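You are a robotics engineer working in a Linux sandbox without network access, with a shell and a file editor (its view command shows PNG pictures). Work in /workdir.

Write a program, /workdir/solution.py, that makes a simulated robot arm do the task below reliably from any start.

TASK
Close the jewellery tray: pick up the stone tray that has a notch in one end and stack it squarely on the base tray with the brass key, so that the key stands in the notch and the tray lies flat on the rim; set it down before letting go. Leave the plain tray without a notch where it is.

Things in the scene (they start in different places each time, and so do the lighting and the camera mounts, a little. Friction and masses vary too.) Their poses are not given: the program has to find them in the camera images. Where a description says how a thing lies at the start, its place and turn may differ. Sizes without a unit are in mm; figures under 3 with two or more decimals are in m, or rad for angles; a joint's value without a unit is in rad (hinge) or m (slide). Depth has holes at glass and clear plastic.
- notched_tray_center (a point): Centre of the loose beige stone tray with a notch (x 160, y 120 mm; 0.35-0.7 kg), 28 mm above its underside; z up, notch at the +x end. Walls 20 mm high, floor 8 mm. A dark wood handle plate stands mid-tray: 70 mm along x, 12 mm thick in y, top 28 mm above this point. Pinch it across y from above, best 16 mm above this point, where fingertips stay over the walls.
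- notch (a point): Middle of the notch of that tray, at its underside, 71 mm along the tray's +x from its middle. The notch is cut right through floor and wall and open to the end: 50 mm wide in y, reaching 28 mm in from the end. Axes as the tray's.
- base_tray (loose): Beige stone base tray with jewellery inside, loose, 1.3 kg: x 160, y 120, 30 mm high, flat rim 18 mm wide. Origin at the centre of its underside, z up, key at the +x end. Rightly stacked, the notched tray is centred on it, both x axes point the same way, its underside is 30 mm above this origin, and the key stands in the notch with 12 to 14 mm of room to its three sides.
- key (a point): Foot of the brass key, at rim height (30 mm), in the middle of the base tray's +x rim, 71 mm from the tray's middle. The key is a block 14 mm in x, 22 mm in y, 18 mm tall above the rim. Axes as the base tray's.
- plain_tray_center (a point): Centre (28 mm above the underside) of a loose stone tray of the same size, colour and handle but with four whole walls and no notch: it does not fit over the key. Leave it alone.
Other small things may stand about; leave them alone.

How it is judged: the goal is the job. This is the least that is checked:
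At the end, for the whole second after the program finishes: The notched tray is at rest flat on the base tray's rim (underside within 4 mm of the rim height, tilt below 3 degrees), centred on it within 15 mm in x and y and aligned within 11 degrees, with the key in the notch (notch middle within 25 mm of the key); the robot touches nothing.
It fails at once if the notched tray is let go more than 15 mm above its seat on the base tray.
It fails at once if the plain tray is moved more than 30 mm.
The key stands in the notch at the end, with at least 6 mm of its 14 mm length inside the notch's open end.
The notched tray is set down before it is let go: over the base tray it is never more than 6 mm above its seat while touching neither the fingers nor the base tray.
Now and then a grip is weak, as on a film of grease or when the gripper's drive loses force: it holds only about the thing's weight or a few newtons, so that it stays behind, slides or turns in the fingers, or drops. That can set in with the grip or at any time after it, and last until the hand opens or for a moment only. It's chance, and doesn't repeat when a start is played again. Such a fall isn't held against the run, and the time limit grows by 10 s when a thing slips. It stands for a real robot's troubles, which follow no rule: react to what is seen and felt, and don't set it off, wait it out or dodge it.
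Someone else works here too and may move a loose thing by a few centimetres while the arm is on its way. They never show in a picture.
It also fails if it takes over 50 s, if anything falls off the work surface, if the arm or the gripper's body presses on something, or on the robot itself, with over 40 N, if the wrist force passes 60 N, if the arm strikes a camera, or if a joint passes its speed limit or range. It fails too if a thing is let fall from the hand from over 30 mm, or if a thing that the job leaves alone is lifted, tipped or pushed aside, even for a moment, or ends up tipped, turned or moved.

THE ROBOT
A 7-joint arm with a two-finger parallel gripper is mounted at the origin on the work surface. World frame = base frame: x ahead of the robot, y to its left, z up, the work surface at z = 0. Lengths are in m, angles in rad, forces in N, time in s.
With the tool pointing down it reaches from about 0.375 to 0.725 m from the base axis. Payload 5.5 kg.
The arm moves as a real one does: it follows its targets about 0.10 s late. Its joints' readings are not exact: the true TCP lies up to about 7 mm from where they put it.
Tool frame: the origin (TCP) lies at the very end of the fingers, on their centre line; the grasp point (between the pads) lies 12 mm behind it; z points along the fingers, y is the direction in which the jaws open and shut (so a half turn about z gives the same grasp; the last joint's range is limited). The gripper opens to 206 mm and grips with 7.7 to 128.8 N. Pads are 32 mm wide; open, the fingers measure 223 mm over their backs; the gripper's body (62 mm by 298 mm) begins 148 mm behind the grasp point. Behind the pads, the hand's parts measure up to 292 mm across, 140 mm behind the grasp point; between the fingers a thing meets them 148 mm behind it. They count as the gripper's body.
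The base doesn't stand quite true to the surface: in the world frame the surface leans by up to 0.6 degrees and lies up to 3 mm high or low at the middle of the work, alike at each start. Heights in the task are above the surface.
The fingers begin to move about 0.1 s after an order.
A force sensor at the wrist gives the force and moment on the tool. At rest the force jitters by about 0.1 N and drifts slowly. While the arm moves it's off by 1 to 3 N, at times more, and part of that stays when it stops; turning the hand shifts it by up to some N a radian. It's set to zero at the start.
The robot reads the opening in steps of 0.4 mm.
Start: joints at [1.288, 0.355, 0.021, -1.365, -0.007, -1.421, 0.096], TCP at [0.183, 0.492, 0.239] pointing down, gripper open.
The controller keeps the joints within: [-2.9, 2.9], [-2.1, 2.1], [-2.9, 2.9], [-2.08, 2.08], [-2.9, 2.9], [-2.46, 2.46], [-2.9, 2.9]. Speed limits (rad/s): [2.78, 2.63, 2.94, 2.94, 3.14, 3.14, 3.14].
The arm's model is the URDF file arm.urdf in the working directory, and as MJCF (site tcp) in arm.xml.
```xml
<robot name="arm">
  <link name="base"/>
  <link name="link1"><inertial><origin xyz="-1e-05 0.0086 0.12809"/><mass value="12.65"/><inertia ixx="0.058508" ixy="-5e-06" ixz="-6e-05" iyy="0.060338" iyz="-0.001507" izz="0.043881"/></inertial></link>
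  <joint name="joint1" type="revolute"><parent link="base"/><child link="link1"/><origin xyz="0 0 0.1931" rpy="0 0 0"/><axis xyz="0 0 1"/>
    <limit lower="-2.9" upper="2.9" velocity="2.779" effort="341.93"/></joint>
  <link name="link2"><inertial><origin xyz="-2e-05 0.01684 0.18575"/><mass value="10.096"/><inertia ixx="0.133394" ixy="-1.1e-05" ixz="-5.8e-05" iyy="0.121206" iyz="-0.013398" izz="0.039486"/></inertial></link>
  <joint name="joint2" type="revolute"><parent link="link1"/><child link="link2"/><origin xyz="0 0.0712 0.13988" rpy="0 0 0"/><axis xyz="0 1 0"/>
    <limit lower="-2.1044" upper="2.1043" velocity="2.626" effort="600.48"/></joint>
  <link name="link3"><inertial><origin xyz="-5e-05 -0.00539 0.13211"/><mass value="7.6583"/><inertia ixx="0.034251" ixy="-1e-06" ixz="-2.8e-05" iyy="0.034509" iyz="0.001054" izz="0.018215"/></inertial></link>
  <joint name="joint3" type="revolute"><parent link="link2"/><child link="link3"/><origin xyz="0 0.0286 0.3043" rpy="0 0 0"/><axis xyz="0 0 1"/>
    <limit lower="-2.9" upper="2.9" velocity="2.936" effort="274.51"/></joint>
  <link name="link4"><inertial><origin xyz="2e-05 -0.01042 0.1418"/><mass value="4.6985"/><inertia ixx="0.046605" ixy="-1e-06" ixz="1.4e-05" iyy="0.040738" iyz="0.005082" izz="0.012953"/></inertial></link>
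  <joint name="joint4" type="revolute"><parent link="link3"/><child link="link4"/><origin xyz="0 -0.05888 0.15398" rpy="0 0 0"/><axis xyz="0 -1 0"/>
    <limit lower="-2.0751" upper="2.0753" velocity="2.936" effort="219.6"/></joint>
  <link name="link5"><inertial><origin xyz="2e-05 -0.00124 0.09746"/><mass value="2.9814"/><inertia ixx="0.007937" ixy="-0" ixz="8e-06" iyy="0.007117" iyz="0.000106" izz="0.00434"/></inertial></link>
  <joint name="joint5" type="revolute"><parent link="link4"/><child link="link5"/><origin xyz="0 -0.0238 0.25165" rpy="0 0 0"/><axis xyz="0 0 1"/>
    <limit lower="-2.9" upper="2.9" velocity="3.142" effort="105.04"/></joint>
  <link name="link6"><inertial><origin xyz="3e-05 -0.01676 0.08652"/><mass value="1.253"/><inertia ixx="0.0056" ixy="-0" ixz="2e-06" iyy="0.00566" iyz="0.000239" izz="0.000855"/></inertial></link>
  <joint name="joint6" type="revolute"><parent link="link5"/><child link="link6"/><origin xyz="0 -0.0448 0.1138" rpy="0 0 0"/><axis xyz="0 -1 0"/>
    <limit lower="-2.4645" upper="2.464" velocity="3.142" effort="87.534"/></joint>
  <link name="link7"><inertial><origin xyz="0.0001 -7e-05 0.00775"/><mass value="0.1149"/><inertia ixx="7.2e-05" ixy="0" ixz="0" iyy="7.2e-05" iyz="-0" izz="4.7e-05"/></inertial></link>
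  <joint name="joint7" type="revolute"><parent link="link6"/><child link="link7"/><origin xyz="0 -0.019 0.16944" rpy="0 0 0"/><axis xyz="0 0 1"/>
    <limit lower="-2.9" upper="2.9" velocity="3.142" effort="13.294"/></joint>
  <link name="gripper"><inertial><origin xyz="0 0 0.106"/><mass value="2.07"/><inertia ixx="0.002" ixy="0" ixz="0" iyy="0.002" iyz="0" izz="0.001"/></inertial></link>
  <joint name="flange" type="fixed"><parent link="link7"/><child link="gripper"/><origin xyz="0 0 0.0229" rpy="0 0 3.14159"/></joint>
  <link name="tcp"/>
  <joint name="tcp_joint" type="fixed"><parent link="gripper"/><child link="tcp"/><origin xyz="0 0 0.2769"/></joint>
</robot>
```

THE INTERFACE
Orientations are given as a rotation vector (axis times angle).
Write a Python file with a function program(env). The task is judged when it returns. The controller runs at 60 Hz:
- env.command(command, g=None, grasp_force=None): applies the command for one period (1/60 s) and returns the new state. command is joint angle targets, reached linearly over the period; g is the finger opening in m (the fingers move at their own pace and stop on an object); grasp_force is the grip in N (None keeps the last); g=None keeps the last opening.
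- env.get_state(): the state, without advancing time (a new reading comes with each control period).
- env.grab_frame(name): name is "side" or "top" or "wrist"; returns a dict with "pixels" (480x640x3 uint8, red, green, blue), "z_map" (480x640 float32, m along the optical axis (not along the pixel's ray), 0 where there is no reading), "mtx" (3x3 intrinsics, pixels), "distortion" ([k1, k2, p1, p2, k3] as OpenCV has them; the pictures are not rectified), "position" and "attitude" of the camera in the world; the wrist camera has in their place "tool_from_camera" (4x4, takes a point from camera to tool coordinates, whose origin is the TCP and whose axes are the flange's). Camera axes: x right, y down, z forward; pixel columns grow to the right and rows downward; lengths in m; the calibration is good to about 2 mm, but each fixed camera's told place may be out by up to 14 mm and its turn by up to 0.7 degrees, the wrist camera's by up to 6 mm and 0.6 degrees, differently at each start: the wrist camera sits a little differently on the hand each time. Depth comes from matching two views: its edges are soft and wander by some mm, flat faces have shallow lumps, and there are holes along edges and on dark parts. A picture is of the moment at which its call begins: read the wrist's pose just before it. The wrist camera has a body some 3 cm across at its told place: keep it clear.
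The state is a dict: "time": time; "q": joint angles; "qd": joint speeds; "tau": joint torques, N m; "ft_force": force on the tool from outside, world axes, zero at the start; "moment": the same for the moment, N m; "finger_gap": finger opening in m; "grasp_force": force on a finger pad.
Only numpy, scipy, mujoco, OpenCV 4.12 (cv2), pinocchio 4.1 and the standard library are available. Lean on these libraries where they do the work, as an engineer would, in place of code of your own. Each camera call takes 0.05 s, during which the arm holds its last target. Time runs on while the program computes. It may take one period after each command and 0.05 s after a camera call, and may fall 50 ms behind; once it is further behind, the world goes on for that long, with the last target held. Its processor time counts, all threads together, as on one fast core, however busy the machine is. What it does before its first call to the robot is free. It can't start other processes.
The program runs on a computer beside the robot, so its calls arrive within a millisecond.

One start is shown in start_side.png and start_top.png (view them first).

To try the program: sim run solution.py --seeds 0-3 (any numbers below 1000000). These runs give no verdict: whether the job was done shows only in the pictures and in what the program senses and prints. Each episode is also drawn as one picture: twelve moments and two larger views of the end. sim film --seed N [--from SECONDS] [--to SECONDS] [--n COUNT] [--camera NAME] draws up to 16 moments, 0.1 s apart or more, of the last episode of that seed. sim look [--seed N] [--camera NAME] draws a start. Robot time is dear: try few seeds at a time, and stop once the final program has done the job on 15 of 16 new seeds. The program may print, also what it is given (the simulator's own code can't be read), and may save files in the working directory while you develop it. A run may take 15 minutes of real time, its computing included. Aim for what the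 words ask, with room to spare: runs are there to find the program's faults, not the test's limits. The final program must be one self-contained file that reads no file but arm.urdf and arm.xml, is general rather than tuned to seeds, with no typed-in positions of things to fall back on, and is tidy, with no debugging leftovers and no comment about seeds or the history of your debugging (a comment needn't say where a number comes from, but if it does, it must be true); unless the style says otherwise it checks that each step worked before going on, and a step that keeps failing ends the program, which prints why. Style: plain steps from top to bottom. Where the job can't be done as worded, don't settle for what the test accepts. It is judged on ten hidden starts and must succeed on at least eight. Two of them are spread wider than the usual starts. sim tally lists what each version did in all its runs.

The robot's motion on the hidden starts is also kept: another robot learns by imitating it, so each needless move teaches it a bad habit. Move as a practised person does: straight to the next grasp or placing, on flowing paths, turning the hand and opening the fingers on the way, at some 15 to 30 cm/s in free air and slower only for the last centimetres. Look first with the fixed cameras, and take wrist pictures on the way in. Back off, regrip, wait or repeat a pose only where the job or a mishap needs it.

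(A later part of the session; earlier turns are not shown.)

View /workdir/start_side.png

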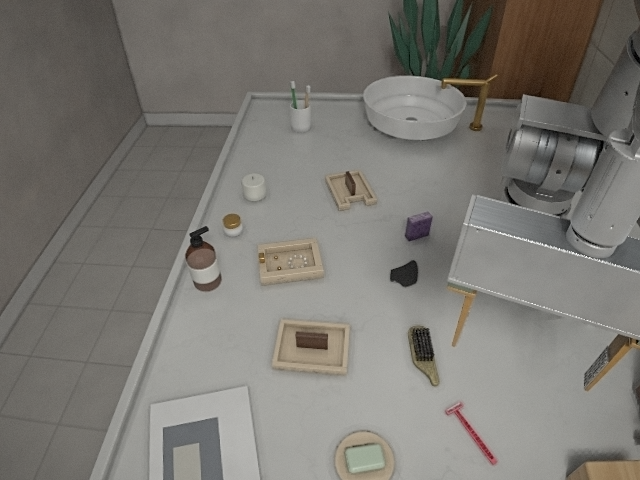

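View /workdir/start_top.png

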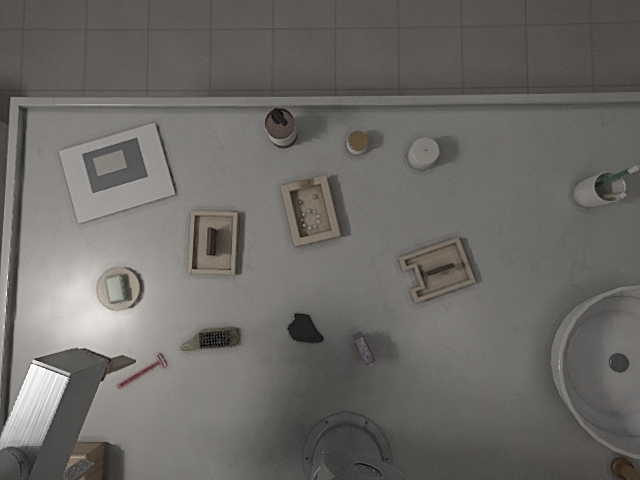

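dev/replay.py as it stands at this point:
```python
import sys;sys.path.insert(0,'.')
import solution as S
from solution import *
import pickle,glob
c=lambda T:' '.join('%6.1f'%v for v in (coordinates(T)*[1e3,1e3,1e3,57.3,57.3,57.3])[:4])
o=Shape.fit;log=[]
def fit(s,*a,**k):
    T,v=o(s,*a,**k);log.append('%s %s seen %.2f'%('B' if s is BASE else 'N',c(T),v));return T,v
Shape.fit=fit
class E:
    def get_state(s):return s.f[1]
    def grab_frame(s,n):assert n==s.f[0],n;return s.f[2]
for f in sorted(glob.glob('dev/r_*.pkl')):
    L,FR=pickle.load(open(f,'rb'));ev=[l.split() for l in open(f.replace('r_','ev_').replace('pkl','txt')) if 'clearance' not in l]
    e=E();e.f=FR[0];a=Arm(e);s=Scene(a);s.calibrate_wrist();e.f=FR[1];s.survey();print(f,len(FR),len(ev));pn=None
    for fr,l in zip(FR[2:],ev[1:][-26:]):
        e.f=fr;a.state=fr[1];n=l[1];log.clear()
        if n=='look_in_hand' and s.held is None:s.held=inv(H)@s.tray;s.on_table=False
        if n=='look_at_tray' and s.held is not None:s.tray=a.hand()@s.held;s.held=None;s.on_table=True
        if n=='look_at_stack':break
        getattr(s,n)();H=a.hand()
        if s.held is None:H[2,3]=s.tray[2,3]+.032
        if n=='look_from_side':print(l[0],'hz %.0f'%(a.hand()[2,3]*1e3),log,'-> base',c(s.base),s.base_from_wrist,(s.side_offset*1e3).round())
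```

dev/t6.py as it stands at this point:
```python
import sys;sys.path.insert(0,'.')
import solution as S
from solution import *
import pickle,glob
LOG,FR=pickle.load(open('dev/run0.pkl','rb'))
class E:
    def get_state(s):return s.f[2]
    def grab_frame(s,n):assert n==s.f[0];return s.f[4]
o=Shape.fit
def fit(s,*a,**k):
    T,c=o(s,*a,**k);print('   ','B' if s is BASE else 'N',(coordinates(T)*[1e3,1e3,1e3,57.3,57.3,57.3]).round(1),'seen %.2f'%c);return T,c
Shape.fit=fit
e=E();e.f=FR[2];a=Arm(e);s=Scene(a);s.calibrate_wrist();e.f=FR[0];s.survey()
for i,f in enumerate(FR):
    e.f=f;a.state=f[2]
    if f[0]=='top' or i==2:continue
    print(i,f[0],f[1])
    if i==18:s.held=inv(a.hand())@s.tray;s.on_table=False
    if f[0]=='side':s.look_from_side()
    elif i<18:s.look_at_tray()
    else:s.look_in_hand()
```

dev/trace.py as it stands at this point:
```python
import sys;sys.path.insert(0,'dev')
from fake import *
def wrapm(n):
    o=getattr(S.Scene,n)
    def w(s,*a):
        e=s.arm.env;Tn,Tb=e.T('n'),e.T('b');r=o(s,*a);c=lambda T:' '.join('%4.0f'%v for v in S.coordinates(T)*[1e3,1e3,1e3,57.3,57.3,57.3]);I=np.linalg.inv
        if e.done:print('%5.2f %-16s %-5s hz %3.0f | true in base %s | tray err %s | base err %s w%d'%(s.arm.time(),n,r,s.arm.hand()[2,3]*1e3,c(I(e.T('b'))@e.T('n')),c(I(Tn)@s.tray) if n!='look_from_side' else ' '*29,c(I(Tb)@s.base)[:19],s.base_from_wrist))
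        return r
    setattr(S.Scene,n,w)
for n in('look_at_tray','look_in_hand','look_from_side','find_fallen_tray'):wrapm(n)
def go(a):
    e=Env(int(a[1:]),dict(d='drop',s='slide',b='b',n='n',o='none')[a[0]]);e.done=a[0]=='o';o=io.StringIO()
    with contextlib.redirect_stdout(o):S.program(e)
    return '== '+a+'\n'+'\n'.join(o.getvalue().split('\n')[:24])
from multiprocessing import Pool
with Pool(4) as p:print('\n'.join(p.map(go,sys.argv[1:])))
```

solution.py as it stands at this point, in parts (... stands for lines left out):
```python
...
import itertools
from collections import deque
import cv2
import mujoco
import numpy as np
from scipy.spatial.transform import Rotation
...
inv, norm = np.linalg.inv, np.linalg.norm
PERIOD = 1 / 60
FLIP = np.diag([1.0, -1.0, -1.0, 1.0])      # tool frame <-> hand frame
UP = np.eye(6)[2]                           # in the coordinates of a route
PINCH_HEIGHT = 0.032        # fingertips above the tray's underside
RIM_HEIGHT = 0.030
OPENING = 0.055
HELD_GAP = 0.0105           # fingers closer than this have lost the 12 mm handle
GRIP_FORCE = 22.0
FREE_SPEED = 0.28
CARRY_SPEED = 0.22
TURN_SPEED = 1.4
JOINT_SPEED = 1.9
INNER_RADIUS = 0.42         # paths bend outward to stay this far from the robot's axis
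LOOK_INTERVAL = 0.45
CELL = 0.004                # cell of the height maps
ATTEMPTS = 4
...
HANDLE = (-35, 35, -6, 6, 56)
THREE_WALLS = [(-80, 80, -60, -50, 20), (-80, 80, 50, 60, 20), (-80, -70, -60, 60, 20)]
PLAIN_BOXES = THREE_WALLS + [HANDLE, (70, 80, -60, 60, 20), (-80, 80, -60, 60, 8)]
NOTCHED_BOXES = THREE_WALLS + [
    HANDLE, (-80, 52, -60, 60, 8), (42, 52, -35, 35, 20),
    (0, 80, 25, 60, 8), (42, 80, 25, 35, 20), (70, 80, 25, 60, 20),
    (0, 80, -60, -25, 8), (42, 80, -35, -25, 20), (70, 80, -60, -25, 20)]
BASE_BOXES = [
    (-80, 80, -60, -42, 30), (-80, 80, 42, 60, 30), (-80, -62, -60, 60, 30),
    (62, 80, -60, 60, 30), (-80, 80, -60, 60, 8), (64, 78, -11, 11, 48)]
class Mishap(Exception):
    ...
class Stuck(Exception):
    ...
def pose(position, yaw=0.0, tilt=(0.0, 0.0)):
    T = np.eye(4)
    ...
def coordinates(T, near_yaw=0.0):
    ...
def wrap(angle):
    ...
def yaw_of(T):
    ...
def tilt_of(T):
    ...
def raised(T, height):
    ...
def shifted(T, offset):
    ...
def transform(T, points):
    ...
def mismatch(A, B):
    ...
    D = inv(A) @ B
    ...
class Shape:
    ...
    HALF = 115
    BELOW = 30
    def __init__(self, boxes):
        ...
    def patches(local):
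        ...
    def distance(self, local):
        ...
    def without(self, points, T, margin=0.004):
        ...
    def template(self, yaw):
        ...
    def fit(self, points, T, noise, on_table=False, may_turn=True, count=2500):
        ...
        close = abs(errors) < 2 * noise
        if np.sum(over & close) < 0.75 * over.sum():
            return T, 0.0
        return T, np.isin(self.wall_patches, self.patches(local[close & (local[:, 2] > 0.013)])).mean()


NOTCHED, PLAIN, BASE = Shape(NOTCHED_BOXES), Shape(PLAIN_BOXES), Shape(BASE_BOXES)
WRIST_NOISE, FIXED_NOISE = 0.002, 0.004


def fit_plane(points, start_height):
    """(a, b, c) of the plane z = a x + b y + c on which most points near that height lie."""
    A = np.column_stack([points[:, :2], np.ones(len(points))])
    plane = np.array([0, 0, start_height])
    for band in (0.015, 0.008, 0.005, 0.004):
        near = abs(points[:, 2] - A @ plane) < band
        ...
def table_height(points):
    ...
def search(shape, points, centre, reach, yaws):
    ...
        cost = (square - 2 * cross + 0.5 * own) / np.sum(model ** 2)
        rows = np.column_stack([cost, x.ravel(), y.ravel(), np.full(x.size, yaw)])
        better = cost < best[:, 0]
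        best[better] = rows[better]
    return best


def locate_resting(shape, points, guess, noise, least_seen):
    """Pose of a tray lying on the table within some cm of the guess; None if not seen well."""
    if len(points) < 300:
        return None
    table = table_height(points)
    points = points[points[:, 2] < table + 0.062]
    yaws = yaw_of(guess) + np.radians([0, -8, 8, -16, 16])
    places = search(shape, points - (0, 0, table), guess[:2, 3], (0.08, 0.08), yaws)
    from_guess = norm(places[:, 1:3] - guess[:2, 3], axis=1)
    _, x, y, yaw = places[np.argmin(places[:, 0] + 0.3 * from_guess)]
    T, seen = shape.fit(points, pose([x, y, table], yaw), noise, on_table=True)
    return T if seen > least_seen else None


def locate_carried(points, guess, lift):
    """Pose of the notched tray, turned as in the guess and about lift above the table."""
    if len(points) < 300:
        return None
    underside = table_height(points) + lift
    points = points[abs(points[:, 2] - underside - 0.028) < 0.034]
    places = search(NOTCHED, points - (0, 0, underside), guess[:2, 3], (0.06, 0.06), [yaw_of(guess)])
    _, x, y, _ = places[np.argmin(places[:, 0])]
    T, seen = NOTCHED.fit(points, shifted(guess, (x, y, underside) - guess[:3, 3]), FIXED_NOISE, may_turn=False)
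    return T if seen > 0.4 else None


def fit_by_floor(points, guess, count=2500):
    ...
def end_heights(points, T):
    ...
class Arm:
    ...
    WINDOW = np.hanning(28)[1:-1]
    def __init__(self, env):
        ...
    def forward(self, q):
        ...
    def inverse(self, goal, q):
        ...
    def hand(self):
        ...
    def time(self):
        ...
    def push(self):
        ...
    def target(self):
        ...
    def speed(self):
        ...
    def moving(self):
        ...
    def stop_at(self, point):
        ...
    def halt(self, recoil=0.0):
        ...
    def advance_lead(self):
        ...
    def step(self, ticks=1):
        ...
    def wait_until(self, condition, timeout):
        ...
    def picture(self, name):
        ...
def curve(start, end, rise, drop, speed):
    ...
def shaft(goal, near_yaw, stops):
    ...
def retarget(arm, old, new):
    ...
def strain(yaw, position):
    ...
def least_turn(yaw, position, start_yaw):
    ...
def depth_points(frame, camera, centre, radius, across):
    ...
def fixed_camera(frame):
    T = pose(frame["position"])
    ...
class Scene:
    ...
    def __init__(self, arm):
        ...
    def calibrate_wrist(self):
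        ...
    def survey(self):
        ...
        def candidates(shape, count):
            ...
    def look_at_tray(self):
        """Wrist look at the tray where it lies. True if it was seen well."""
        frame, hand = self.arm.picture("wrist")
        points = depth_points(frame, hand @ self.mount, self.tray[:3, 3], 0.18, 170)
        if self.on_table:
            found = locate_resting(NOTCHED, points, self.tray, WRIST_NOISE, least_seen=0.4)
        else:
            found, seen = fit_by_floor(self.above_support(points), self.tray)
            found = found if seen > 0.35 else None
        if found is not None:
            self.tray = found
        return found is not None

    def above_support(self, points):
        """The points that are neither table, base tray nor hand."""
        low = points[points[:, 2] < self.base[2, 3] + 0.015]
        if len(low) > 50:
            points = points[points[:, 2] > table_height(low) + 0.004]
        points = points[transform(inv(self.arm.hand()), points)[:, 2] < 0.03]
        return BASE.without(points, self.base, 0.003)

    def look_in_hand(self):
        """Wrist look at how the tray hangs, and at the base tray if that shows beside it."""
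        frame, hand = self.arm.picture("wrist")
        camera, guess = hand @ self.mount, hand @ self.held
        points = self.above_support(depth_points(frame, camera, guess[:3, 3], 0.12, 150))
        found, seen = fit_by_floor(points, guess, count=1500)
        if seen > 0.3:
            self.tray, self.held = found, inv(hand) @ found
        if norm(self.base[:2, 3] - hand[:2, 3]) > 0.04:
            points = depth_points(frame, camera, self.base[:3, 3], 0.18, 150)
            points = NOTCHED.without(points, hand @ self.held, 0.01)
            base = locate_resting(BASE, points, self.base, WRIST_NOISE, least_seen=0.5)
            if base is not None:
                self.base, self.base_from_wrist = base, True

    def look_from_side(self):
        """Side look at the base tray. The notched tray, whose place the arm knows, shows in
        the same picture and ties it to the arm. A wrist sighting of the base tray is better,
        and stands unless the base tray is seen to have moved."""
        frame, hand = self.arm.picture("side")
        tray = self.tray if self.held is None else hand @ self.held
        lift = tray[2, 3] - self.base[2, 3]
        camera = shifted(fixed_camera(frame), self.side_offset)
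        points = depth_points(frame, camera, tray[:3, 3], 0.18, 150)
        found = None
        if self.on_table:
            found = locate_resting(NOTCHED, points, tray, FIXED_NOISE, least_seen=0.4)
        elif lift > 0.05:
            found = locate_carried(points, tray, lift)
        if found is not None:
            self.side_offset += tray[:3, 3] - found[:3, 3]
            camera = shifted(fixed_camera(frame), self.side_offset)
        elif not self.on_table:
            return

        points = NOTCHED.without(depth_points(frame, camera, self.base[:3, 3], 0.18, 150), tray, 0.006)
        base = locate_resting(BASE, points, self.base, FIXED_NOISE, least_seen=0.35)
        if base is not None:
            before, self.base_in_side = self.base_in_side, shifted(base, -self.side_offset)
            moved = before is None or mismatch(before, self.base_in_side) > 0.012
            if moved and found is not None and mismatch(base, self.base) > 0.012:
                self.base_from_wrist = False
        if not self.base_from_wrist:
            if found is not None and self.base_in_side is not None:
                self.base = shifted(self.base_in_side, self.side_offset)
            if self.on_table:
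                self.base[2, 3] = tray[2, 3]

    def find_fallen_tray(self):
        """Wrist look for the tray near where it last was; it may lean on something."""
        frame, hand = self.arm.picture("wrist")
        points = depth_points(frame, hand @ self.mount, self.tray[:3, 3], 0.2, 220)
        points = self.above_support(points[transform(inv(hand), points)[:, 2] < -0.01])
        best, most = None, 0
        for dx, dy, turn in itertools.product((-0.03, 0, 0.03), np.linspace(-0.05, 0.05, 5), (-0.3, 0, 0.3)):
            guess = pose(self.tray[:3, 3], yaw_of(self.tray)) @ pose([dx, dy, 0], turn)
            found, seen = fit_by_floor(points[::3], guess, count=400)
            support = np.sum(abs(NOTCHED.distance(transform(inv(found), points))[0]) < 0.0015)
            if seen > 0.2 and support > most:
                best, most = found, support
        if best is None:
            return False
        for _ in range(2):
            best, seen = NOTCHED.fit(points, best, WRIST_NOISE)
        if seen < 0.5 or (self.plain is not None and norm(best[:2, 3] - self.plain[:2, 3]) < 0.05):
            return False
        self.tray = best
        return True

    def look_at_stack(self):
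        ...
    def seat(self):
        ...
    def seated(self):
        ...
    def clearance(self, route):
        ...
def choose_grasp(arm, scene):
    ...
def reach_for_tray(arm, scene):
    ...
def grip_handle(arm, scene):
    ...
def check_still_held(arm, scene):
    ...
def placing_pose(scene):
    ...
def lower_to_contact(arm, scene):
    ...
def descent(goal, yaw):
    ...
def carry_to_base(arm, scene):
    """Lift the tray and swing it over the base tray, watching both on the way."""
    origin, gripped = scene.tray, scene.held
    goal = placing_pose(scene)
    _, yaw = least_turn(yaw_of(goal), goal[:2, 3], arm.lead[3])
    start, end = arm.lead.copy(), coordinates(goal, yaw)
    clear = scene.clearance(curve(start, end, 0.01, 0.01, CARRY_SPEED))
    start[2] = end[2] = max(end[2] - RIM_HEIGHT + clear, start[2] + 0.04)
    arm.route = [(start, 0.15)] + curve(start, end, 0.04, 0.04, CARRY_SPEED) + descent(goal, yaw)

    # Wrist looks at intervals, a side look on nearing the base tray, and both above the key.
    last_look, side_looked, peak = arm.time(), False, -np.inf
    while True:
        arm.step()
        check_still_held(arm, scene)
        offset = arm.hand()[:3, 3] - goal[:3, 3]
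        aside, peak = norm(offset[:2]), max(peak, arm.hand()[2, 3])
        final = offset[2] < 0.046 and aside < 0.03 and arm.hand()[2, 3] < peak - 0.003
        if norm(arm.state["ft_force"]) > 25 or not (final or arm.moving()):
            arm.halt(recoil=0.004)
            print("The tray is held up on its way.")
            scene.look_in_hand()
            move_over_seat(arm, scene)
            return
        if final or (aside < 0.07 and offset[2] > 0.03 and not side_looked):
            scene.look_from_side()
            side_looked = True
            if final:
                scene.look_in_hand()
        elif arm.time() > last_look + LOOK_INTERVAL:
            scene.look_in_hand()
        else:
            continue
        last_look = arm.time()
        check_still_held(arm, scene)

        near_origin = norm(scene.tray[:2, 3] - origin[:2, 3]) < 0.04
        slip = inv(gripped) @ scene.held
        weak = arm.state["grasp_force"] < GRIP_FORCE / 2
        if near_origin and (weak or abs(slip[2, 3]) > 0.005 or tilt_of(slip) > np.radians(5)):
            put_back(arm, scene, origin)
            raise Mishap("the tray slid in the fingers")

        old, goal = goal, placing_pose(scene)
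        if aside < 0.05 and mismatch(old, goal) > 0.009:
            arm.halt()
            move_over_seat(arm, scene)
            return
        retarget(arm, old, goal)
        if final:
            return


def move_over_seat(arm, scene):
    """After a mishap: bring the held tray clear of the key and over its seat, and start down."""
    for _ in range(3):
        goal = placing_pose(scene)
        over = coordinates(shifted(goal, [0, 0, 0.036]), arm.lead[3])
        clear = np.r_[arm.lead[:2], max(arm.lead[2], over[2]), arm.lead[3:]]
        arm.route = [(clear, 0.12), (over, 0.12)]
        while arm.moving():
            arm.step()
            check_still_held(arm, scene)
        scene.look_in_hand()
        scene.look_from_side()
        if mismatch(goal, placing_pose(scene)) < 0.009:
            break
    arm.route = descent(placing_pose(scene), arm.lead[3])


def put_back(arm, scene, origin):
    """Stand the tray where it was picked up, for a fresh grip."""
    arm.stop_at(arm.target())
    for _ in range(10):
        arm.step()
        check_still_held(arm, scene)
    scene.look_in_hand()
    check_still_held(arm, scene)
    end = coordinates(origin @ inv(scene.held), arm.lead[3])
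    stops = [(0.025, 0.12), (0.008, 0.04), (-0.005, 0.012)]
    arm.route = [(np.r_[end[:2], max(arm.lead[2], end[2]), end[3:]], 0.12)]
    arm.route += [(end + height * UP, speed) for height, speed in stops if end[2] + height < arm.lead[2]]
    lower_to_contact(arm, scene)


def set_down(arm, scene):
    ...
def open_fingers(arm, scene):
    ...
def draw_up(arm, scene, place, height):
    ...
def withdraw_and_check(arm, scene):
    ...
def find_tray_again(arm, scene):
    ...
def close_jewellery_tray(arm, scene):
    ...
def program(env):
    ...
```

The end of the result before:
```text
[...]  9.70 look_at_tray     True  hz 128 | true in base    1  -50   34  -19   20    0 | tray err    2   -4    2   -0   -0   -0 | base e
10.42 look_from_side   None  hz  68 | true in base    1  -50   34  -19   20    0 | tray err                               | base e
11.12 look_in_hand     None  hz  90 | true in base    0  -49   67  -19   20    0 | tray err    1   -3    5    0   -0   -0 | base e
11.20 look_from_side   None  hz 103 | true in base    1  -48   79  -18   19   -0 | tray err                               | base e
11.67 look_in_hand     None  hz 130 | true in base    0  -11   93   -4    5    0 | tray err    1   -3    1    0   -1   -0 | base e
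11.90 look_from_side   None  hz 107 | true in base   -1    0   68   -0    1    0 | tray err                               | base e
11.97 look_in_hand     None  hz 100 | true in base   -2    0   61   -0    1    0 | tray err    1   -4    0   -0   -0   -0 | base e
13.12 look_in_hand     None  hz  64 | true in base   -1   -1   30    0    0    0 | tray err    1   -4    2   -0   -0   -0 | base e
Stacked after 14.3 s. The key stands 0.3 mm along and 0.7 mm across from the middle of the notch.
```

```bash
cd /workdir; python3 - <<'E'
s=open('solution.py').read()
def rep(a,b):
    global s
    assert s.count(a)==1,a
    s=s.replace(a,b)
rep('''    if len(points) < 300:
        return None
    underside = table_height(points) + lift
    points = points[abs(points[:, 2] - underside - 0.028) < 0.034]
''','''    underside = table_height(points) + lift
    points = points[points[:, 2] > underside - 0.006]
''')
rep('''        found = None
        if self.on_table:
            found = locate_resting(NOTCHED, points, tray, FIXED_NOISE, least_seen=0.4)''','''        if len(points) < 300:
            return
        points = points[points[:, 2] < table_height(points) + lift + PINCH_HEIGHT]      # below the fingers
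        found = None
        if self.on_table:
            found = locate_resting(NOTCHED, points, tray, FIXED_NOISE, least_seen=0.45)''')
rep('lift = tray[2, 3] - self.base[2, 3]','lift = 0 if self.on_table else tray[2, 3] - self.base[2, 3]')
rep('FIXED_NOISE, least_seen=0.35)','FIXED_NOISE, least_seen=0.4)')
rep('[0, 0, 0.036]','[0, 0, 0.05]')
rep('final = offset[2] < 0.046','final = offset[2] < 0.05')
open('solution.py','w').write(s)
E
python3 dev/replay.py; python3 dev/t6.py | grep -A2 side | grep -v "^--\|wrist"
```

```text
dev/r_1746.pkl 26 25
0.23 hz 238 ['N  519.7 -458.5    5.1   35.2 seen 0.83', 'B  638.1   74.8   -7.9  -60.4 seen 1.00'] -> base  638.1   74.8    0.2  -60.4 False [-5. 23. -5.]
5.35 hz 44 ['N  515.6 -432.6   -0.6   34.6 seen 0.73', 'B  648.2   46.9    1.8  -60.7 seen 1.00'] -> base  648.2   46.9    9.1  -60.7 False [ 6. -4.  5.]
8.50 hz 126 ['N  640.0  -17.7   91.2  -47.8 seen 0.67', 'B  650.2   57.5    5.2  -60.8 seen 0.82'] -> base  651.7   55.1    6.8  -59.7 True [7. 6. 8.]
9.07 hz 97 ['N  641.7   72.0   64.9  -59.5 seen 0.70', 'B  652.0   57.5    6.5  -59.2 seen 0.32'] -> base  651.7   55.1    6.8  -59.7 True [8. 6. 9.]
9.83 hz 89 ['N  627.4   90.0   58.6  -58.9 seen 0.71', 'B  646.4   67.1    4.9  -58.0 seen 0.36'] -> base  651.7   55.1    6.8  -59.7 True [8. 6. 8.]
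11.30 hz 90 ['N  631.3   89.3   59.5  -58.8 seen 0.71', 'B  647.1   65.7    5.2  -58.6 seen 0.35'] -> base  651.7   55.1    6.8  -59.7 True [8. 8. 8.]
12.75 hz 89 ['N  631.8   93.8   59.3  -58.8 seen 0.69', 'B  647.2   65.9    5.1  -60.7 seen 0.35'] -> base  651.7   55.1    6.8  -59.7 True [9. 7. 9.]
dev/r_7358.pkl 21 20
0.21 hz 238 ['N  513.5 -436.9   13.2 -169.5 seen 0.83', 'B  547.0   33.7   -5.3 -105.9 seen 1.00'] -> base  547.0   33.7    0.8 -105.9 False [ -1.   5. -12.]
5.21 hz 45 ['N  512.6 -432.4   -0.1 -169.9 seen 0.84', 'B  547.9   29.1    5.3 -106.2 seen 1.00'] -> base  547.9   29.1   10.2 -106.2 False [-1.  1. -2.]
7.19 hz 44 ['N  513.4 -434.0   11.6 -166.8 seen 0.77', 'B  544.9   30.4    3.3 -106.1 seen 1.00'] -> base  544.9   30.4   10.1 -106.1 False [-3.  1. -4.]
9.97 hz 124 ['N  539.9  -33.1   88.4 -113.6 seen 0.69', 'B  549.4   33.7    7.4 -106.1 seen 0.80'] -> base  550.7   31.7    6.5 -105.8 True [1. 5. 0.]
10.29 hz 113 ['N  550.9   24.8   80.9 -106.6 seen 0.70', 'B  549.1   33.4    6.9 -106.2 seen 0.50'] -> base  550.7   31.7    6.5 -105.8 True [1. 4. 0.]
1 side start
    N [ 545.3 -203.8   -3.8  -50.2    0.     0. ] seen 0.87
    B [635.7  15.4  -1.2  98.    0.    0. ] seen 1.00
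11 side hover
    N [ 556.7 -218.7   -0.   -50.1    0.     0. ] seen 0.81
    B [628.3  10.    4.5  98.7   0.    0. ] seen 1.00
17 side grip
    N [ 551.2 -222.1    6.4  -51.2    0.     0. ] seen 0.61
    B [627.    9.4   3.7  97.3   0.    0. ] seen 1.00
19 side carry
    N [ 5.507e+02 -2.242e+02  5.500e+01 -5.270e+01 -7.000e-01 -2.000e-01] seen 0.71
21 side carry
    N [ 5.585e+02 -2.095e+02  8.630e+01 -4.170e+01 -7.000e-01 -3.000e-01] seen 0.58
    B [628.6  11.    4.   97.3   0.    0. ] seen 1.00
23 side carry
    N [ 5.951e+02 -1.036e+02  8.870e+01  1.510e+01 -2.000e-01 -1.000e+00] seen 0.76
    B [634.    6.9   5.7  98.5   0.    0. ] seen 1.00
25 side carry
    N [ 6.293e+02 -1.320e+01  9.410e+01  7.240e+01  5.000e-01 -7.000e-01] seen 0.78
    B [631.    8.8   2.7  96.3   0.    0. ] seen 0.68
28 side over
    N [ 6.37e+02  2.97e+01  8.59e+01  9.78e+01  6.00e-01 -3.00e-01] seen 0.84
    B [629.4   8.1   4.2  97.5   0.    0. ] seen 0.46
```

```bash
cd /workdir; export OMP_NUM_THREADS=1 OPENBLAS_NUM_THREADS=1; python3 dev/fake.py none,n,b,drop,slide 140 172 > dev/f.txt; grep -c ^ok dev/f.txt; grep -E -A3 "^BAD" dev/f.txt | grep -v ^ok| cut -c1-250; grep -E "^ok.*(At.*At|not s|held)" dev/f.txt
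```

```bash
cd /workdir; sim run solution.py --seeds 1,200-202
```

```text
159
BAD 159 b off [-36.7  11.   30. ] yaw -0.1 F 13 qd 1.4 plain 0 moved@5.4 d=0.07 | At 8.1 s the tray is not square on the rim with the key in its notch.
At 13.7 s the tray is not square on the rim with the key in its notch.
At 19.4 s the tray is not square on the rim with the key in its notch.
At 25.0 s the tray is not square on the rim with the key in its notch.
ok  140 b off [-1.3 -1.2 30. ] yaw -1.3 F 16 qd 0.6 plain 0 moved@5.0 d=0.08 | At 7.7 s the tray is not square on the rim with the key in its notch. Stacked after 14.7 s. key -0.1 mm along and 3.2 mm across 
ok  153 b off [ 1.1 -0.7 30. ] yaw 0.8 F 33 qd 1.9 plain 0 moved@5.1 d=0.13 | The tray does not sit on the rim. Stacked after 10.1 s. key -0.5 mm along and 0.0 mm across 
ok  171 b off [ 0.9  0.3 30. ] yaw -0.6 F 23 qd 1.3 plain 0 moved@4.8 d=0.20 | The tray does not sit on the rim. Stacked after 10.1 s. key 0.1 mm along and 0.5 mm across 
ok  144 drop off [-0.7 -1.4 30. ] yaw 0.3 F 20 qd 0.7 plain 0 weak@4.8(+0.1) | At 5.5 s the tray slid in the fingers. At 5.9 s the notched tray is not where it was. Stacked after 13.2 s. key 0.0 mm along and 0.9 mm across 
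ok  150 slide off [-1.4 -1.5 30. ] yaw -0.1 F 20 qd 1.6 plain 0 weak@5.2(+2.3) | The tray does not sit on the rim. Stacked after 9.2 s. key 0.5 mm along and 1.7 mm across
```

```text
seed 1: ran (12.66 s, 0.17 s of it while the program computed)
  peaks (forces smoothed over 0.04 s; joint_speed as a share of its limit): {'wrist_N': 6.47, 'joint_speed': 0.42}
  printed:
    Stacked after 11.3 s. The key stands -3.1 mm along and 0.5 mm across from the middle of the notch.
seed 200: ran (10.5 s, 0.17 s of it while the program computed)
  peaks (forces smoothed over 0.04 s; joint_speed as a share of its limit): {'wrist_N': 8.64, 'joint_speed': 0.45}
  printed:
    Stacked after 9.2 s. The key stands 0.4 mm along and 2.9 mm across from the middle of the notch.
seed 201: ran (9.12 s, 0.18 s of it while the program computed)
  peaks (forces smoothed over 0.04 s; joint_speed as a share of its limit): {'wrist_N': 6.11, 'joint_speed': 0.55}
  printed:
    Stacked after 7.8 s. The key stands 0.7 mm along and -3.2 mm across from the middle of the notch.
seed 202: ran (12.15 s, 0.15 s of it while the program computed)
  peaks (forces smoothed over 0.04 s; joint_speed as a share of its limit): {'wrist_N': 9.52, 'joint_speed': 0.63}
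  printed:
    Stacked after 10.8 s. The key stands -4.3 mm along and -3.1 mm across from the middle of the notch.
seed 1 drawn, picture: /workdir/pics/film_26_1.png
seed 200 drawn, picture: /workdir/pics/film_26_200.png
seed 201 drawn, picture: /workdir/pics/film_26_201.png
seed 202 drawn, picture: /workdir/pics/film_26_202.png
4 run
```

```bash
cd /workdir; export OMP_NUM_THREADS=1 OPENBLAS_NUM_THREADS=1; sed -i 's/^def go(a):/o_=S.Shape.fit\ndef fit(s,*a,**k):\n    T,v=o_(s,*a,**k)\n    if s is S.BASE:print("      base fit",(T[:2,3]*1e3).round(),round(v,2))\n    return T,v\nS.Shape.fit=fit\ndef go(a):/; s/\[:24\]/[:44]/' dev/trace.py; python3 dev/trace.py b159 b140 b171 b153| cut -c1-160 | sed 's/| tray err.*| base/| base/'
```

```text
== b159
      base fit [611.  -7.] 1.0
      base fit [613.  -6.] 1.0
      base fit [612.  -6.] 1.0
      base fit [613.  -6.] 0.0
      base fit [610. -13.] 0.25
      base fit [611. -12.] 0.04
      base fit [614. -15.] 0.09
      base fit [615.  -5.] 0.21
      base fit [596. -45.] 0.18
 5.55 look_from_side   None  hz 106 | true in base  -55   13   71   -3    0    0 | base err  -31    8    1   -0 w0
 5.62 look_in_hand     None  hz 102 | true in base  -47   13   67   -2    0    0 | base err  -31    8    1   -0 w0
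 6.90 look_in_hand     None  hz  63 | true in base  -36   10   30   -0    0    0 | base err  -31    8    1   -0 w0
At 8.1 s the tray is not square on the rim with the key in its notch.
 8.10 look_at_tray     False hz 140 | true in base  -36   10   30   -0   -0   -0 | base err  -31    7    1   -0 w0
 8.80 find_fallen_tray True  hz 170 | true in base  -36   10   30   -0   -0   -0 | base err  -31    7    1   -0 w0
 8.88 look_at_tray     True  hz 171 | true in base  -36   10   30   -0   -0   -0 | base err  -31    7    1   -0 w0
 9.35 look_at_tray     True  hz 147 | true in base  -36   10   30   -0   -0   -0 | base err  -31    7    1   -0 w0
 9.50 look_at_tray     True  hz 127 | true in base  -36   10   30   -0   -0   -0 | base err  -31    7    1   -0 w0
10.20 look_from_side   None  hz  66 | true in base  -36   10   30   -0   -0   -0 | base err  -31    7    1   -0 w0
10.90 look_in_hand     None  hz  88 | true in base  -37    9   63   -1   -0   -0 | base err  -31    7    1   -0 w0
      base fit [593. -33.] 0.27
10.98 look_from_side   None  hz 100 | true in base  -36    9   75   -1   -0    0 | base err  -32    8    0   -0 w0
      base fit [597. -33.] 0.27
11.35 look_from_side   None  hz 109 | true in base  -37   11   71   -0    0    0 | base err  -31    9    0   -0 w0
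11.42 look_in_hand     None  hz 101 | true in base  -37   11   64   -0    0    0 | base err  -31    9    0   -0 w0
12.53 look_in_hand     None  hz  63 | true in base  -37   12   30    0    0    0 | base err  -31    9    0   -0 w0
At 13.7 s the tray is not square on the rim with the key in its notch.
13.73 look_at_tray     False hz 140 | true in base  -37   12   30    0   -0   -0 | base err  -31    9    0   -0 w0
14.43 find_fallen_tray True  hz 170 | true in base  -37   12   30    0   -0   -0 | base err  -31    9    0   -0 w0
14.52 look_at_tray     True  hz 170 | true in base  -37   12   30    0   -0   -0 | base err  -31    9    0   -0 w0
14.98 look_at_tray     True  hz 147 | true in base  -37   12   30    0   -0   -0 | base err  -31    9    0   -0 w0
15.13 look_at_tray     True  hz 127 | true in base  -37   12   30    0   -0   -0 | base err  -31    9    0   -0 w0
15.83 look_from_side   None  hz  65 | true in base  -37   12   30    0   -0   -0 | base err  -31    9    0   -0 w0
16.53 look_in_hand     None  hz  88 | true in base  -37   10   63   -1   -0   -0 | base err  -31    9    0   -0 w0
      base fit [604. -49.] 0.22
16.62 look_from_side   None  hz 100 | true in base  -37   11   75   -0    0   -0 | base err  -31    9    0   -0 w0
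      base fit [606. -48.] 0.25
16.98 look_from_side   None  hz 109 | true in base  -36   13   71   -0    0    0 | base err  -32    8    1   -0 w0
17.05 look_in_hand     None  hz 101 | true in base  -36   12   64   -0    0    0 | base err  -32    8    1   -0 w0
18.23 look_in_hand     None  hz  63 | true in base  -38   10   30    0    0    0 | base err  -32    8    1   -0 w0
At 19.4 s the tray is not square on the rim with the key in its notch.
19.43 look_at_tray     False hz 140 | true in base  -38   10   30    0   -0   -0 | base err  -32    8    1   -0 w0
20.13 find_fallen_tray True  hz 170 | true in base  -38   10   30    0   -0   -0 | base err  -32    8    1   -0 w0
20.22 look_at_tray     True  hz 171 | true in base  -38   10   30    0   -0   -0 | base err  -32    8    1   -0 w0
== b140
      base fit [605.  34.] 1.0
      base fit [606.  36.] 1.0
      base fit [621.  46.] 0.75
      base fit [621.  46.] 0.0
      base fit [623.  45.] 0.24
      base fit [622.  44.] 0.56
      base fit [622.  43.] 0.41
      base fit [623.  43.] 0.26
      base fit [621.  18.] 0.34
 5.10 look_from_side   None  hz 114 | true in base  -22  -41   74    1   -0    0 | base err  -19  -19    5    0 w1
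 5.17 look_in_hand     None  hz 109 | true in base  -21  -33   69    0   -0    0 | base err  -19  -19    5    0 w1
 6.55 look_in_hand     None  hz  67 | true in base  -20  -23   30   -0   -0    0 | base err  -19  -19    5    0 w1
At 7.7 s the tray is not square on the rim with the key in its notch.
 7.75 look_at_tray     False hz 146 | true in base  -20  -23   30   -0   -0   -0 | base err  -19  -19    5    0 w1
 8.45 find_fallen_tray True  hz 175 | true in base  -20  -23   30   -0   -0   -0 | base err  -19  -19    5    0 w1
 8.53 look_at_tray     True  hz 176 | true in base  -20  -23   30   -0   -0   -0 | base err  -19  -19    5    0 w1
 9.00 look_at_tray     True  hz 151 | true in base  -20  -23   30   -0   -0   -0 | base err  -19  -19    5    0 w1
 9.13 look_at_tray     True  hz 132 | true in base  -20  -23   30   -0   -0   -0 | base err  -19  -19    5    0 w1
 9.85 look_from_side   None  hz  70 | true in base  -20  -23   30   -0   -0   -0 | base err  -19  -19    5    0 w1
10.55 look_in_hand     None  hz  92 | true in base  -20  -22   63    0   -0    0 | base err  -19  -19    5    0 w1
      base fit [623.  16.] 0.38
10.63 look_from_side   None  hz 104 | true in base  -21  -22   75    0   -0    0 | base err  -19  -19    5    0 w1
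      base fit [622.  15.] 0.51
10.98 look_from_side   None  hz 115 | true in base  -21  -22   73    0   -0    0 | base err   -1    2    4    0 w0
11.05 look_in_hand     None  hz 107 | true in base  -21  -22   66    0   -0    0 | base err   -1    2    4    0 w0
11.85 look_in_hand     None  hz 115 | true in base   -2   -0   79   -0   -0    0 | base err   -1    2    4    0 w0
      base fit [621.  15.] 0.6
11.90 look_from_side   None  hz 115 | true in base   -2   -0   79   -0   -0    0 | base err   -0    2    5   -0 w0
13.58 look_in_hand     None  hz  67 | true in base   -1   -1   30   -1   -0    0 | base err   -0    2    5   -0 w0
Stacked after 14.7 s. The key stands -0.1 mm along and 3.2 mm across from the middle of the notch.

== b171
      base fit [653.  27.] 1.0
      base fit [651.  28.] 1.0
      base fit [651.  29.] 1.0
      base fit [651.  28.] 0.0
      base fit [644.  24.] 0.11
      base fit [642.  23.] 0.89
      base fit [642.  23.] 1.0
 4.75 look_in_hand     None  hz 124 | true in base   75  173   91  -28    0   -0 | base err    1    1    0    1 w1
      base fit [629.  -1.] 0.39
 5.22 look_in_hand     None  hz 118 | true in base   46   76   84  -11    0   -0 | base err   26    8    0    1 w1
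      base fit [626.  20.] 0.2
 5.30 look_from_side   None  hz 116 | true in base   41   59   81   -9    0   -0 | base err   26    8    0    1 w1
      base fit [629.  -0.] 0.25
 5.52 look_from_side   None  hz 108 | true in base   32   25   72   -3    0   -0 | base err   26    8    0    1 w1
 5.58 look_in_hand     None  hz 104 | true in base   30   17   67   -2    0   -0 | base err   26    8    0    1 w1
 5.97 look_in_hand     None  hz  80 | true in base   27    8   47   -0    0   -1 | base err   26    8    0    1 w1
The tray does not sit on the rim.
 6.70 look_in_hand     None  hz 111 | true in base   28    7   79    0   -0   -1 | base err   26    8    0    1 w1
      base fit [630.  -1.] 0.53
 6.75 look_from_side   None  hz 112 | true in base   28    7   79    0    0   -1 | base err    1    0    0    0 w0
 7.45 look_in_hand     None  hz 112 | true in base    2   -0   79   -0    0   -1 | base err    1    0    0    0 w0
      base fit [629.  -1.] 0.67
 7.50 look_from_side   None  hz 112 | true in base    2   -0   79   -0    0   -1 | base err   -0    1    1    0 w0
 8.98 look_in_hand     None  hz  64 | true in base    1    0   32   -1   -0   -1 | base err   -0    1    1    0 w0
Stacked after 10.1 s. The key stands 0.1 mm along and 0.5 mm across from the middle of the notch.

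== b153
      base fit [611. -38.] 1.0
      base fit [612. -38.] 1.0
      base fit [607. -48.] 0.51
      base fit [607. -48.] 0.0
      base fit [607. -48.] 0.0
      base fit [607. -48.] 0.0
      base fit [604. -55.] 0.25
 5.30 look_from_side   None  hz 115 | true in base   54  -51   84  -17   -0   -0 | base err    8  -16   -3    0 w0
      base fit [606. -66.] 0.29
 5.50 look_from_side   None  hz 107 | true in base   28  -29   75   -6   -0   -0 | base err    9  -16   -2    0 w0
 5.57 look_in_hand     None  hz 103 | true in base   21  -24   71   -4   -0   -0 | base err    9  -16   -2    0 w0
 5.98 look_in_hand     None  hz  76 | true in base   14  -17   47    0   -0   -1 | base err    9  -16   -2    0 w0
The tray does not sit on the rim.
 6.73 look_in_hand     None  hz 108 | true in base   14  -19   80    0   -0   -1 | base err    9  -16   -2    0 w0
      base fit [605. -67.] 0.46
 6.78 look_from_side   None  hz 108 | true in base   14  -18   80    0   -0   -1 | base err   -4    1   -1   -0 w0
 7.45 look_in_hand     None  hz 110 | true in base    2   -1   81   -0   -0   -1 | base err   -4    1   -1   -0 w0
      base fit [605. -67.] 0.68
 7.50 look_from_side   None  hz 110 | true in base    2   -1   81   -0   -0   -1 | base err   -4    1   -2    1 w0
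 9.02 look_in_hand     None  hz  60 | true in base    1   -1   31    1   -0   -1 | base err   -4    1   -2    1 w0
Stacked after 10.1 s. The key stands -0.5 mm along and 0.0 mm across from the middle of the notch.
```

```bash
cd /workdir; python3 - <<'E'
s=open('solution.py').read()
def rep(a,b):
    global s
    assert s.count(a)==1,a
    s=s.replace(a,b)
def between(a,b,new):
    global s
    i=s.index(a);j=s.index(b,i);s=s[:i]+new+s[j:]
rep('''def locate_resting(shape, points, guess, noise, least_seen):
    """Pose of a tray lying on the table within some cm of the guess; None if not seen well."""
    if len(points) < 300:
        return None
''','''def locate_resting(shape, points, guess, noise):
    """Find a tray lying on the table within some cm of the guess. Returns as Shape.fit does."""
    if len(points) < 300:
        return guess, 0.0
''')
rep('''    T, seen = shape.fit(points, pose([x, y, table], yaw), noise, on_table=True)
    return T if seen > least_seen else None
''','''    return shape.fit(points, pose([x, y, table], yaw), noise, on_table=True)
''')
rep('"""Pose of the notched tray, turned as','"""Find the notched tray, turned as')
rep('''    T, seen = NOTCHED.fit(points, shifted(guess, (x, y, underside) - guess[:3, 3]), FIXED_NOISE, may_turn=False)
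    return T if seen > 0.4 else None
''','''    start = shifted(guess, (x, y, underside) - guess[:3, 3])
    return NOTCHED.fit(points, start, FIXED_NOISE, may_turn=False)
''')
between('            found = locate_resting(NOTCHED, points, self.tray','    def above_support','''            found, seen = locate_resting(NOTCHED, points, self.tray, WRIST_NOISE)
        else:
            found, seen = fit_by_floor(self.above_support(points), self.tray)
        if seen > WELL_SEEN:
            self.tray = found
        return seen > WELL_SEEN

''')
rep('''            base = locate_resting(BASE, points, self.base, WRIST_NOISE, least_seen=0.5)
            if base is not None:''','''            base, seen = locate_resting(BASE, points, self.base, WRIST_NOISE)
            if seen > 0.5:''')
between('    def look_from_side','    def find_fallen_tray','''    def tie_side_camera(self, frame, tray):
        """Shift the side camera's world so that it has the notched tray where the arm has it."""
        lift = 0 if self.on_table else tray[2, 3] - self.base[2, 3]
        points = depth_points(frame, shifted(fixed_camera(frame), self.side_offset), tray[:3, 3], 0.18, 150)
        if len(points) < 300 or not (self.on_table or lift > 0.05):
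            return False
        below_fingers = points[points[:, 2] < table_height(points) + lift + PINCH_HEIGHT]
        if self.on_table:
            found, seen = locate_resting(NOTCHED, below_fingers, tray, FIXED_NOISE)
        else:
            found, seen = locate_carried(below_fingers, tray, lift)
        if seen > WELL_SEEN:
            self.side_offset += tray[:3, 3] - found[:3, 3]
        return seen > WELL_SEEN

    def look_from_side(self):
        """Side look at the base tray. A wrist sighting is better, and stands unless the base
        tray is seen to have moved. True if it is half hidden and seems to lie elsewhere."""
        frame, hand = self.arm.picture("side")
        tray = self.tray if self.held is None else hand @ self.held
        doubt = False
        if self.tie_side_camera(frame, tray):
            camera = shifted(fixed_camera(frame), self.side_offset)
            points = NOTCHED.without(depth_points(frame, camera, self.base[:3, 3], 0.18, 150), tray, 0.006)
            base, seen = locate_resting(BASE, points, self.base, FIXED_NOISE)
            in_side = shifted(base, -self.side_offset)
            moved = mismatch(base, self.base) > 0.012 and (
                self.base_in_side is None or mismatch(in_side, self.base_in_side) > 0.012)
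            doubt = moved and 0.15 < seen <= WELL_SEEN
            if seen > WELL_SEEN:
                self.base_in_side = in_side
                self.base_from_wrist = self.base_from_wrist and not moved
            if self.base_in_side is not None and not self.base_from_wrist:
                self.base = shifted(self.base_in_side, self.side_offset)
        if self.on_table and not self.base_from_wrist:
            self.base[2, 3] = tray[2, 3]
        return doubt

''')
rep('''WRIST_NOISE, FIXED_NOISE = 0.002, 0.004
''','''WRIST_NOISE, FIXED_NOISE = 0.002, 0.004
WELL_SEEN = 0.4             # share of a tray's walls that must show for its pose to be trusted
''')
rep('''        if final or (aside < 0.07 and offset[2] > 0.03 and not side_looked):
            scene.look_from_side()
            side_looked = True
            if final:
                scene.look_in_hand()
''','''        doubt = False
        if final:
            doubt = scene.look_from_side()
            scene.look_in_hand()
        elif aside < 0.07 and offset[2] > 0.03 and not side_looked:
            scene.look_from_side()
            side_looked = True
''')
rep('if aside < 0.05 and mismatch(old, goal) > 0.009:','if doubt or (aside < 0.05 and mismatch(old, goal) > 0.009):')
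between('    for _ in range(3):\n        goal = placing_pose','def put_back','''    height = 0.055
    for _ in range(4):
        goal = placing_pose(scene)
        over = coordinates(shifted(goal, [0, 0, height]), arm.lead[3])
        clear = np.r_[arm.lead[:2], max(arm.lead[2], over[2]), arm.lead[3:]]
        arm.route = [(clear, 0.15), (over, 0.15)]
        while arm.moving():
            arm.step()
            check_still_held(arm, scene)
        scene.look_in_hand()
        if scene.look_from_side():
            height += 0.04
        elif mismatch(goal, placing_pose(scene)) < 0.009:
            break
    arm.route = descent(placing_pose(scene), arm.lead[3])


''')
open('solution.py','w').write(s)
E
export OMP_NUM_THREADS=1 OPENBLAS_NUM_THREADS=1; python3 dev/replay.py | cut -c1-170; python3 dev/fake.py none,n,b,drop,slide 140 180 > dev/f.txt; grep -c ^ok dev/f.txt; grep -E -A3 "^BAD" dev/f.txt | grep -v ^ok| cut -c1-250; grep -E "^ok.*(At.*At|not s|held)" dev/f.txt; grep " none " dev/f.txt | sed 's/.*after //;s/ s.*//' | xargs
```

```text
dev/r_1746.pkl 26 25
0.23 hz 238 ['N  519.7 -458.5    5.1   35.2 seen 0.83', 'B  638.1   74.8   -7.9  -60.4 seen 1.00'] -> base  638.1   74.8    0.2  -60.4 False [-5. 23. -5.]
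5.35 hz 44 ['N  515.6 -432.6   -0.6   34.6 seen 0.73', 'B  648.2   46.9    1.8  -60.7 seen 1.00'] -> base  648.2   46.9    9.1  -60.7 False [ 6. -4.  5.]
8.50 hz 126 ['N  640.0  -17.7   91.2  -47.8 seen 0.67', 'B  650.2   57.5    5.2  -60.8 seen 0.82'] -> base  651.7   55.1    6.8  -59.7 True [7. 6. 8.]
9.07 hz 97 ['N  641.7   72.0   64.9  -59.5 seen 0.70', 'B  652.0   57.5    6.5  -59.2 seen 0.32'] -> base  651.7   55.1    6.8  -59.7 True [8. 6. 9.]
9.83 hz 89 ['N  627.4   90.0   58.6  -58.9 seen 0.71', 'B  646.4   67.1    4.9  -58.0 seen 0.36'] -> base  651.7   55.1    6.8  -59.7 True [8. 6. 8.]
11.30 hz 90 ['N  631.3   89.3   59.5  -58.8 seen 0.71', 'B  647.1   65.7    5.2  -58.6 seen 0.35'] -> base  651.7   55.1    6.8  -59.7 True [8. 8. 8.]
12.75 hz 89 ['N  631.8   93.8   59.3  -58.8 seen 0.69', 'B  647.2   65.9    5.1  -60.7 seen 0.35'] -> base  651.7   55.1    6.8  -59.7 True [9. 7. 9.]
dev/r_7358.pkl 21 20
0.21 hz 238 ['N  513.5 -436.9   13.2 -169.5 seen 0.83', 'B  547.0   33.7   -5.3 -105.9 seen 1.00'] -> base  547.0   33.7    0.8 -105.9 False [ -1.   5. -12.]
5.21 hz 45 ['N  512.6 -432.4   -0.1 -169.9 seen 0.84', 'B  547.9   29.1    5.3 -106.2 seen 1.00'] -> base  547.9   29.1   10.2 -106.2 False [-1.  1. -2.]
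7.19 hz 44 ['N  513.4 -434.0   11.6 -166.8 seen 0.77', 'B  544.9   30.4    3.3 -106.1 seen 1.00'] -> base  544.9   30.4   10.1 -106.1 False [-3.  1. -4.]
9.97 hz 124 ['N  539.9  -33.1   88.4 -113.6 seen 0.69', 'B  549.4   33.7    7.4 -106.1 seen 0.80'] -> base  550.7   31.7    6.5 -105.8 True [1. 5. 0.]
10.29 hz 113 ['N  550.9   24.8   80.9 -106.6 seen 0.70', 'B  549.1   33.4    6.9 -106.2 seen 0.50'] -> base  550.7   31.7    6.5 -105.8 True [1. 4. 0.]
200
ok  144 drop off [-0.7 -1.4 30. ] yaw 0.3 F 20 qd 0.7 plain 0 weak@4.8(+0.1) | At 5.5 s the tray slid in the fingers. At 5.9 s the notched tray is not where it was. Stacked after 13.2 s. key 0.0 mm along and 0.9 mm across 
ok  150 slide off [-1.6 -1.3 30. ] yaw 0.1 F 20 qd 1.6 plain 0 weak@5.2(+2.3) | The tray does not sit on the rim. Stacked after 9.2 s. key 0.5 mm along and 0.6 mm across 
7.7 9.8 10.8 8.0 9.1 7.9 8.7 10.3 9.7 9.5 7.7 8.2 8.3 7.9 10.7 9.0 8.2 9.3 10.7 8.0 10.0 8.7 7.8 8.9 7.7 8.1 7.9 8.2 8.8 7.7 7.6 7.9 9.6 7.6 9.1 7.7 10.6 7.8 8.1 7.8
```

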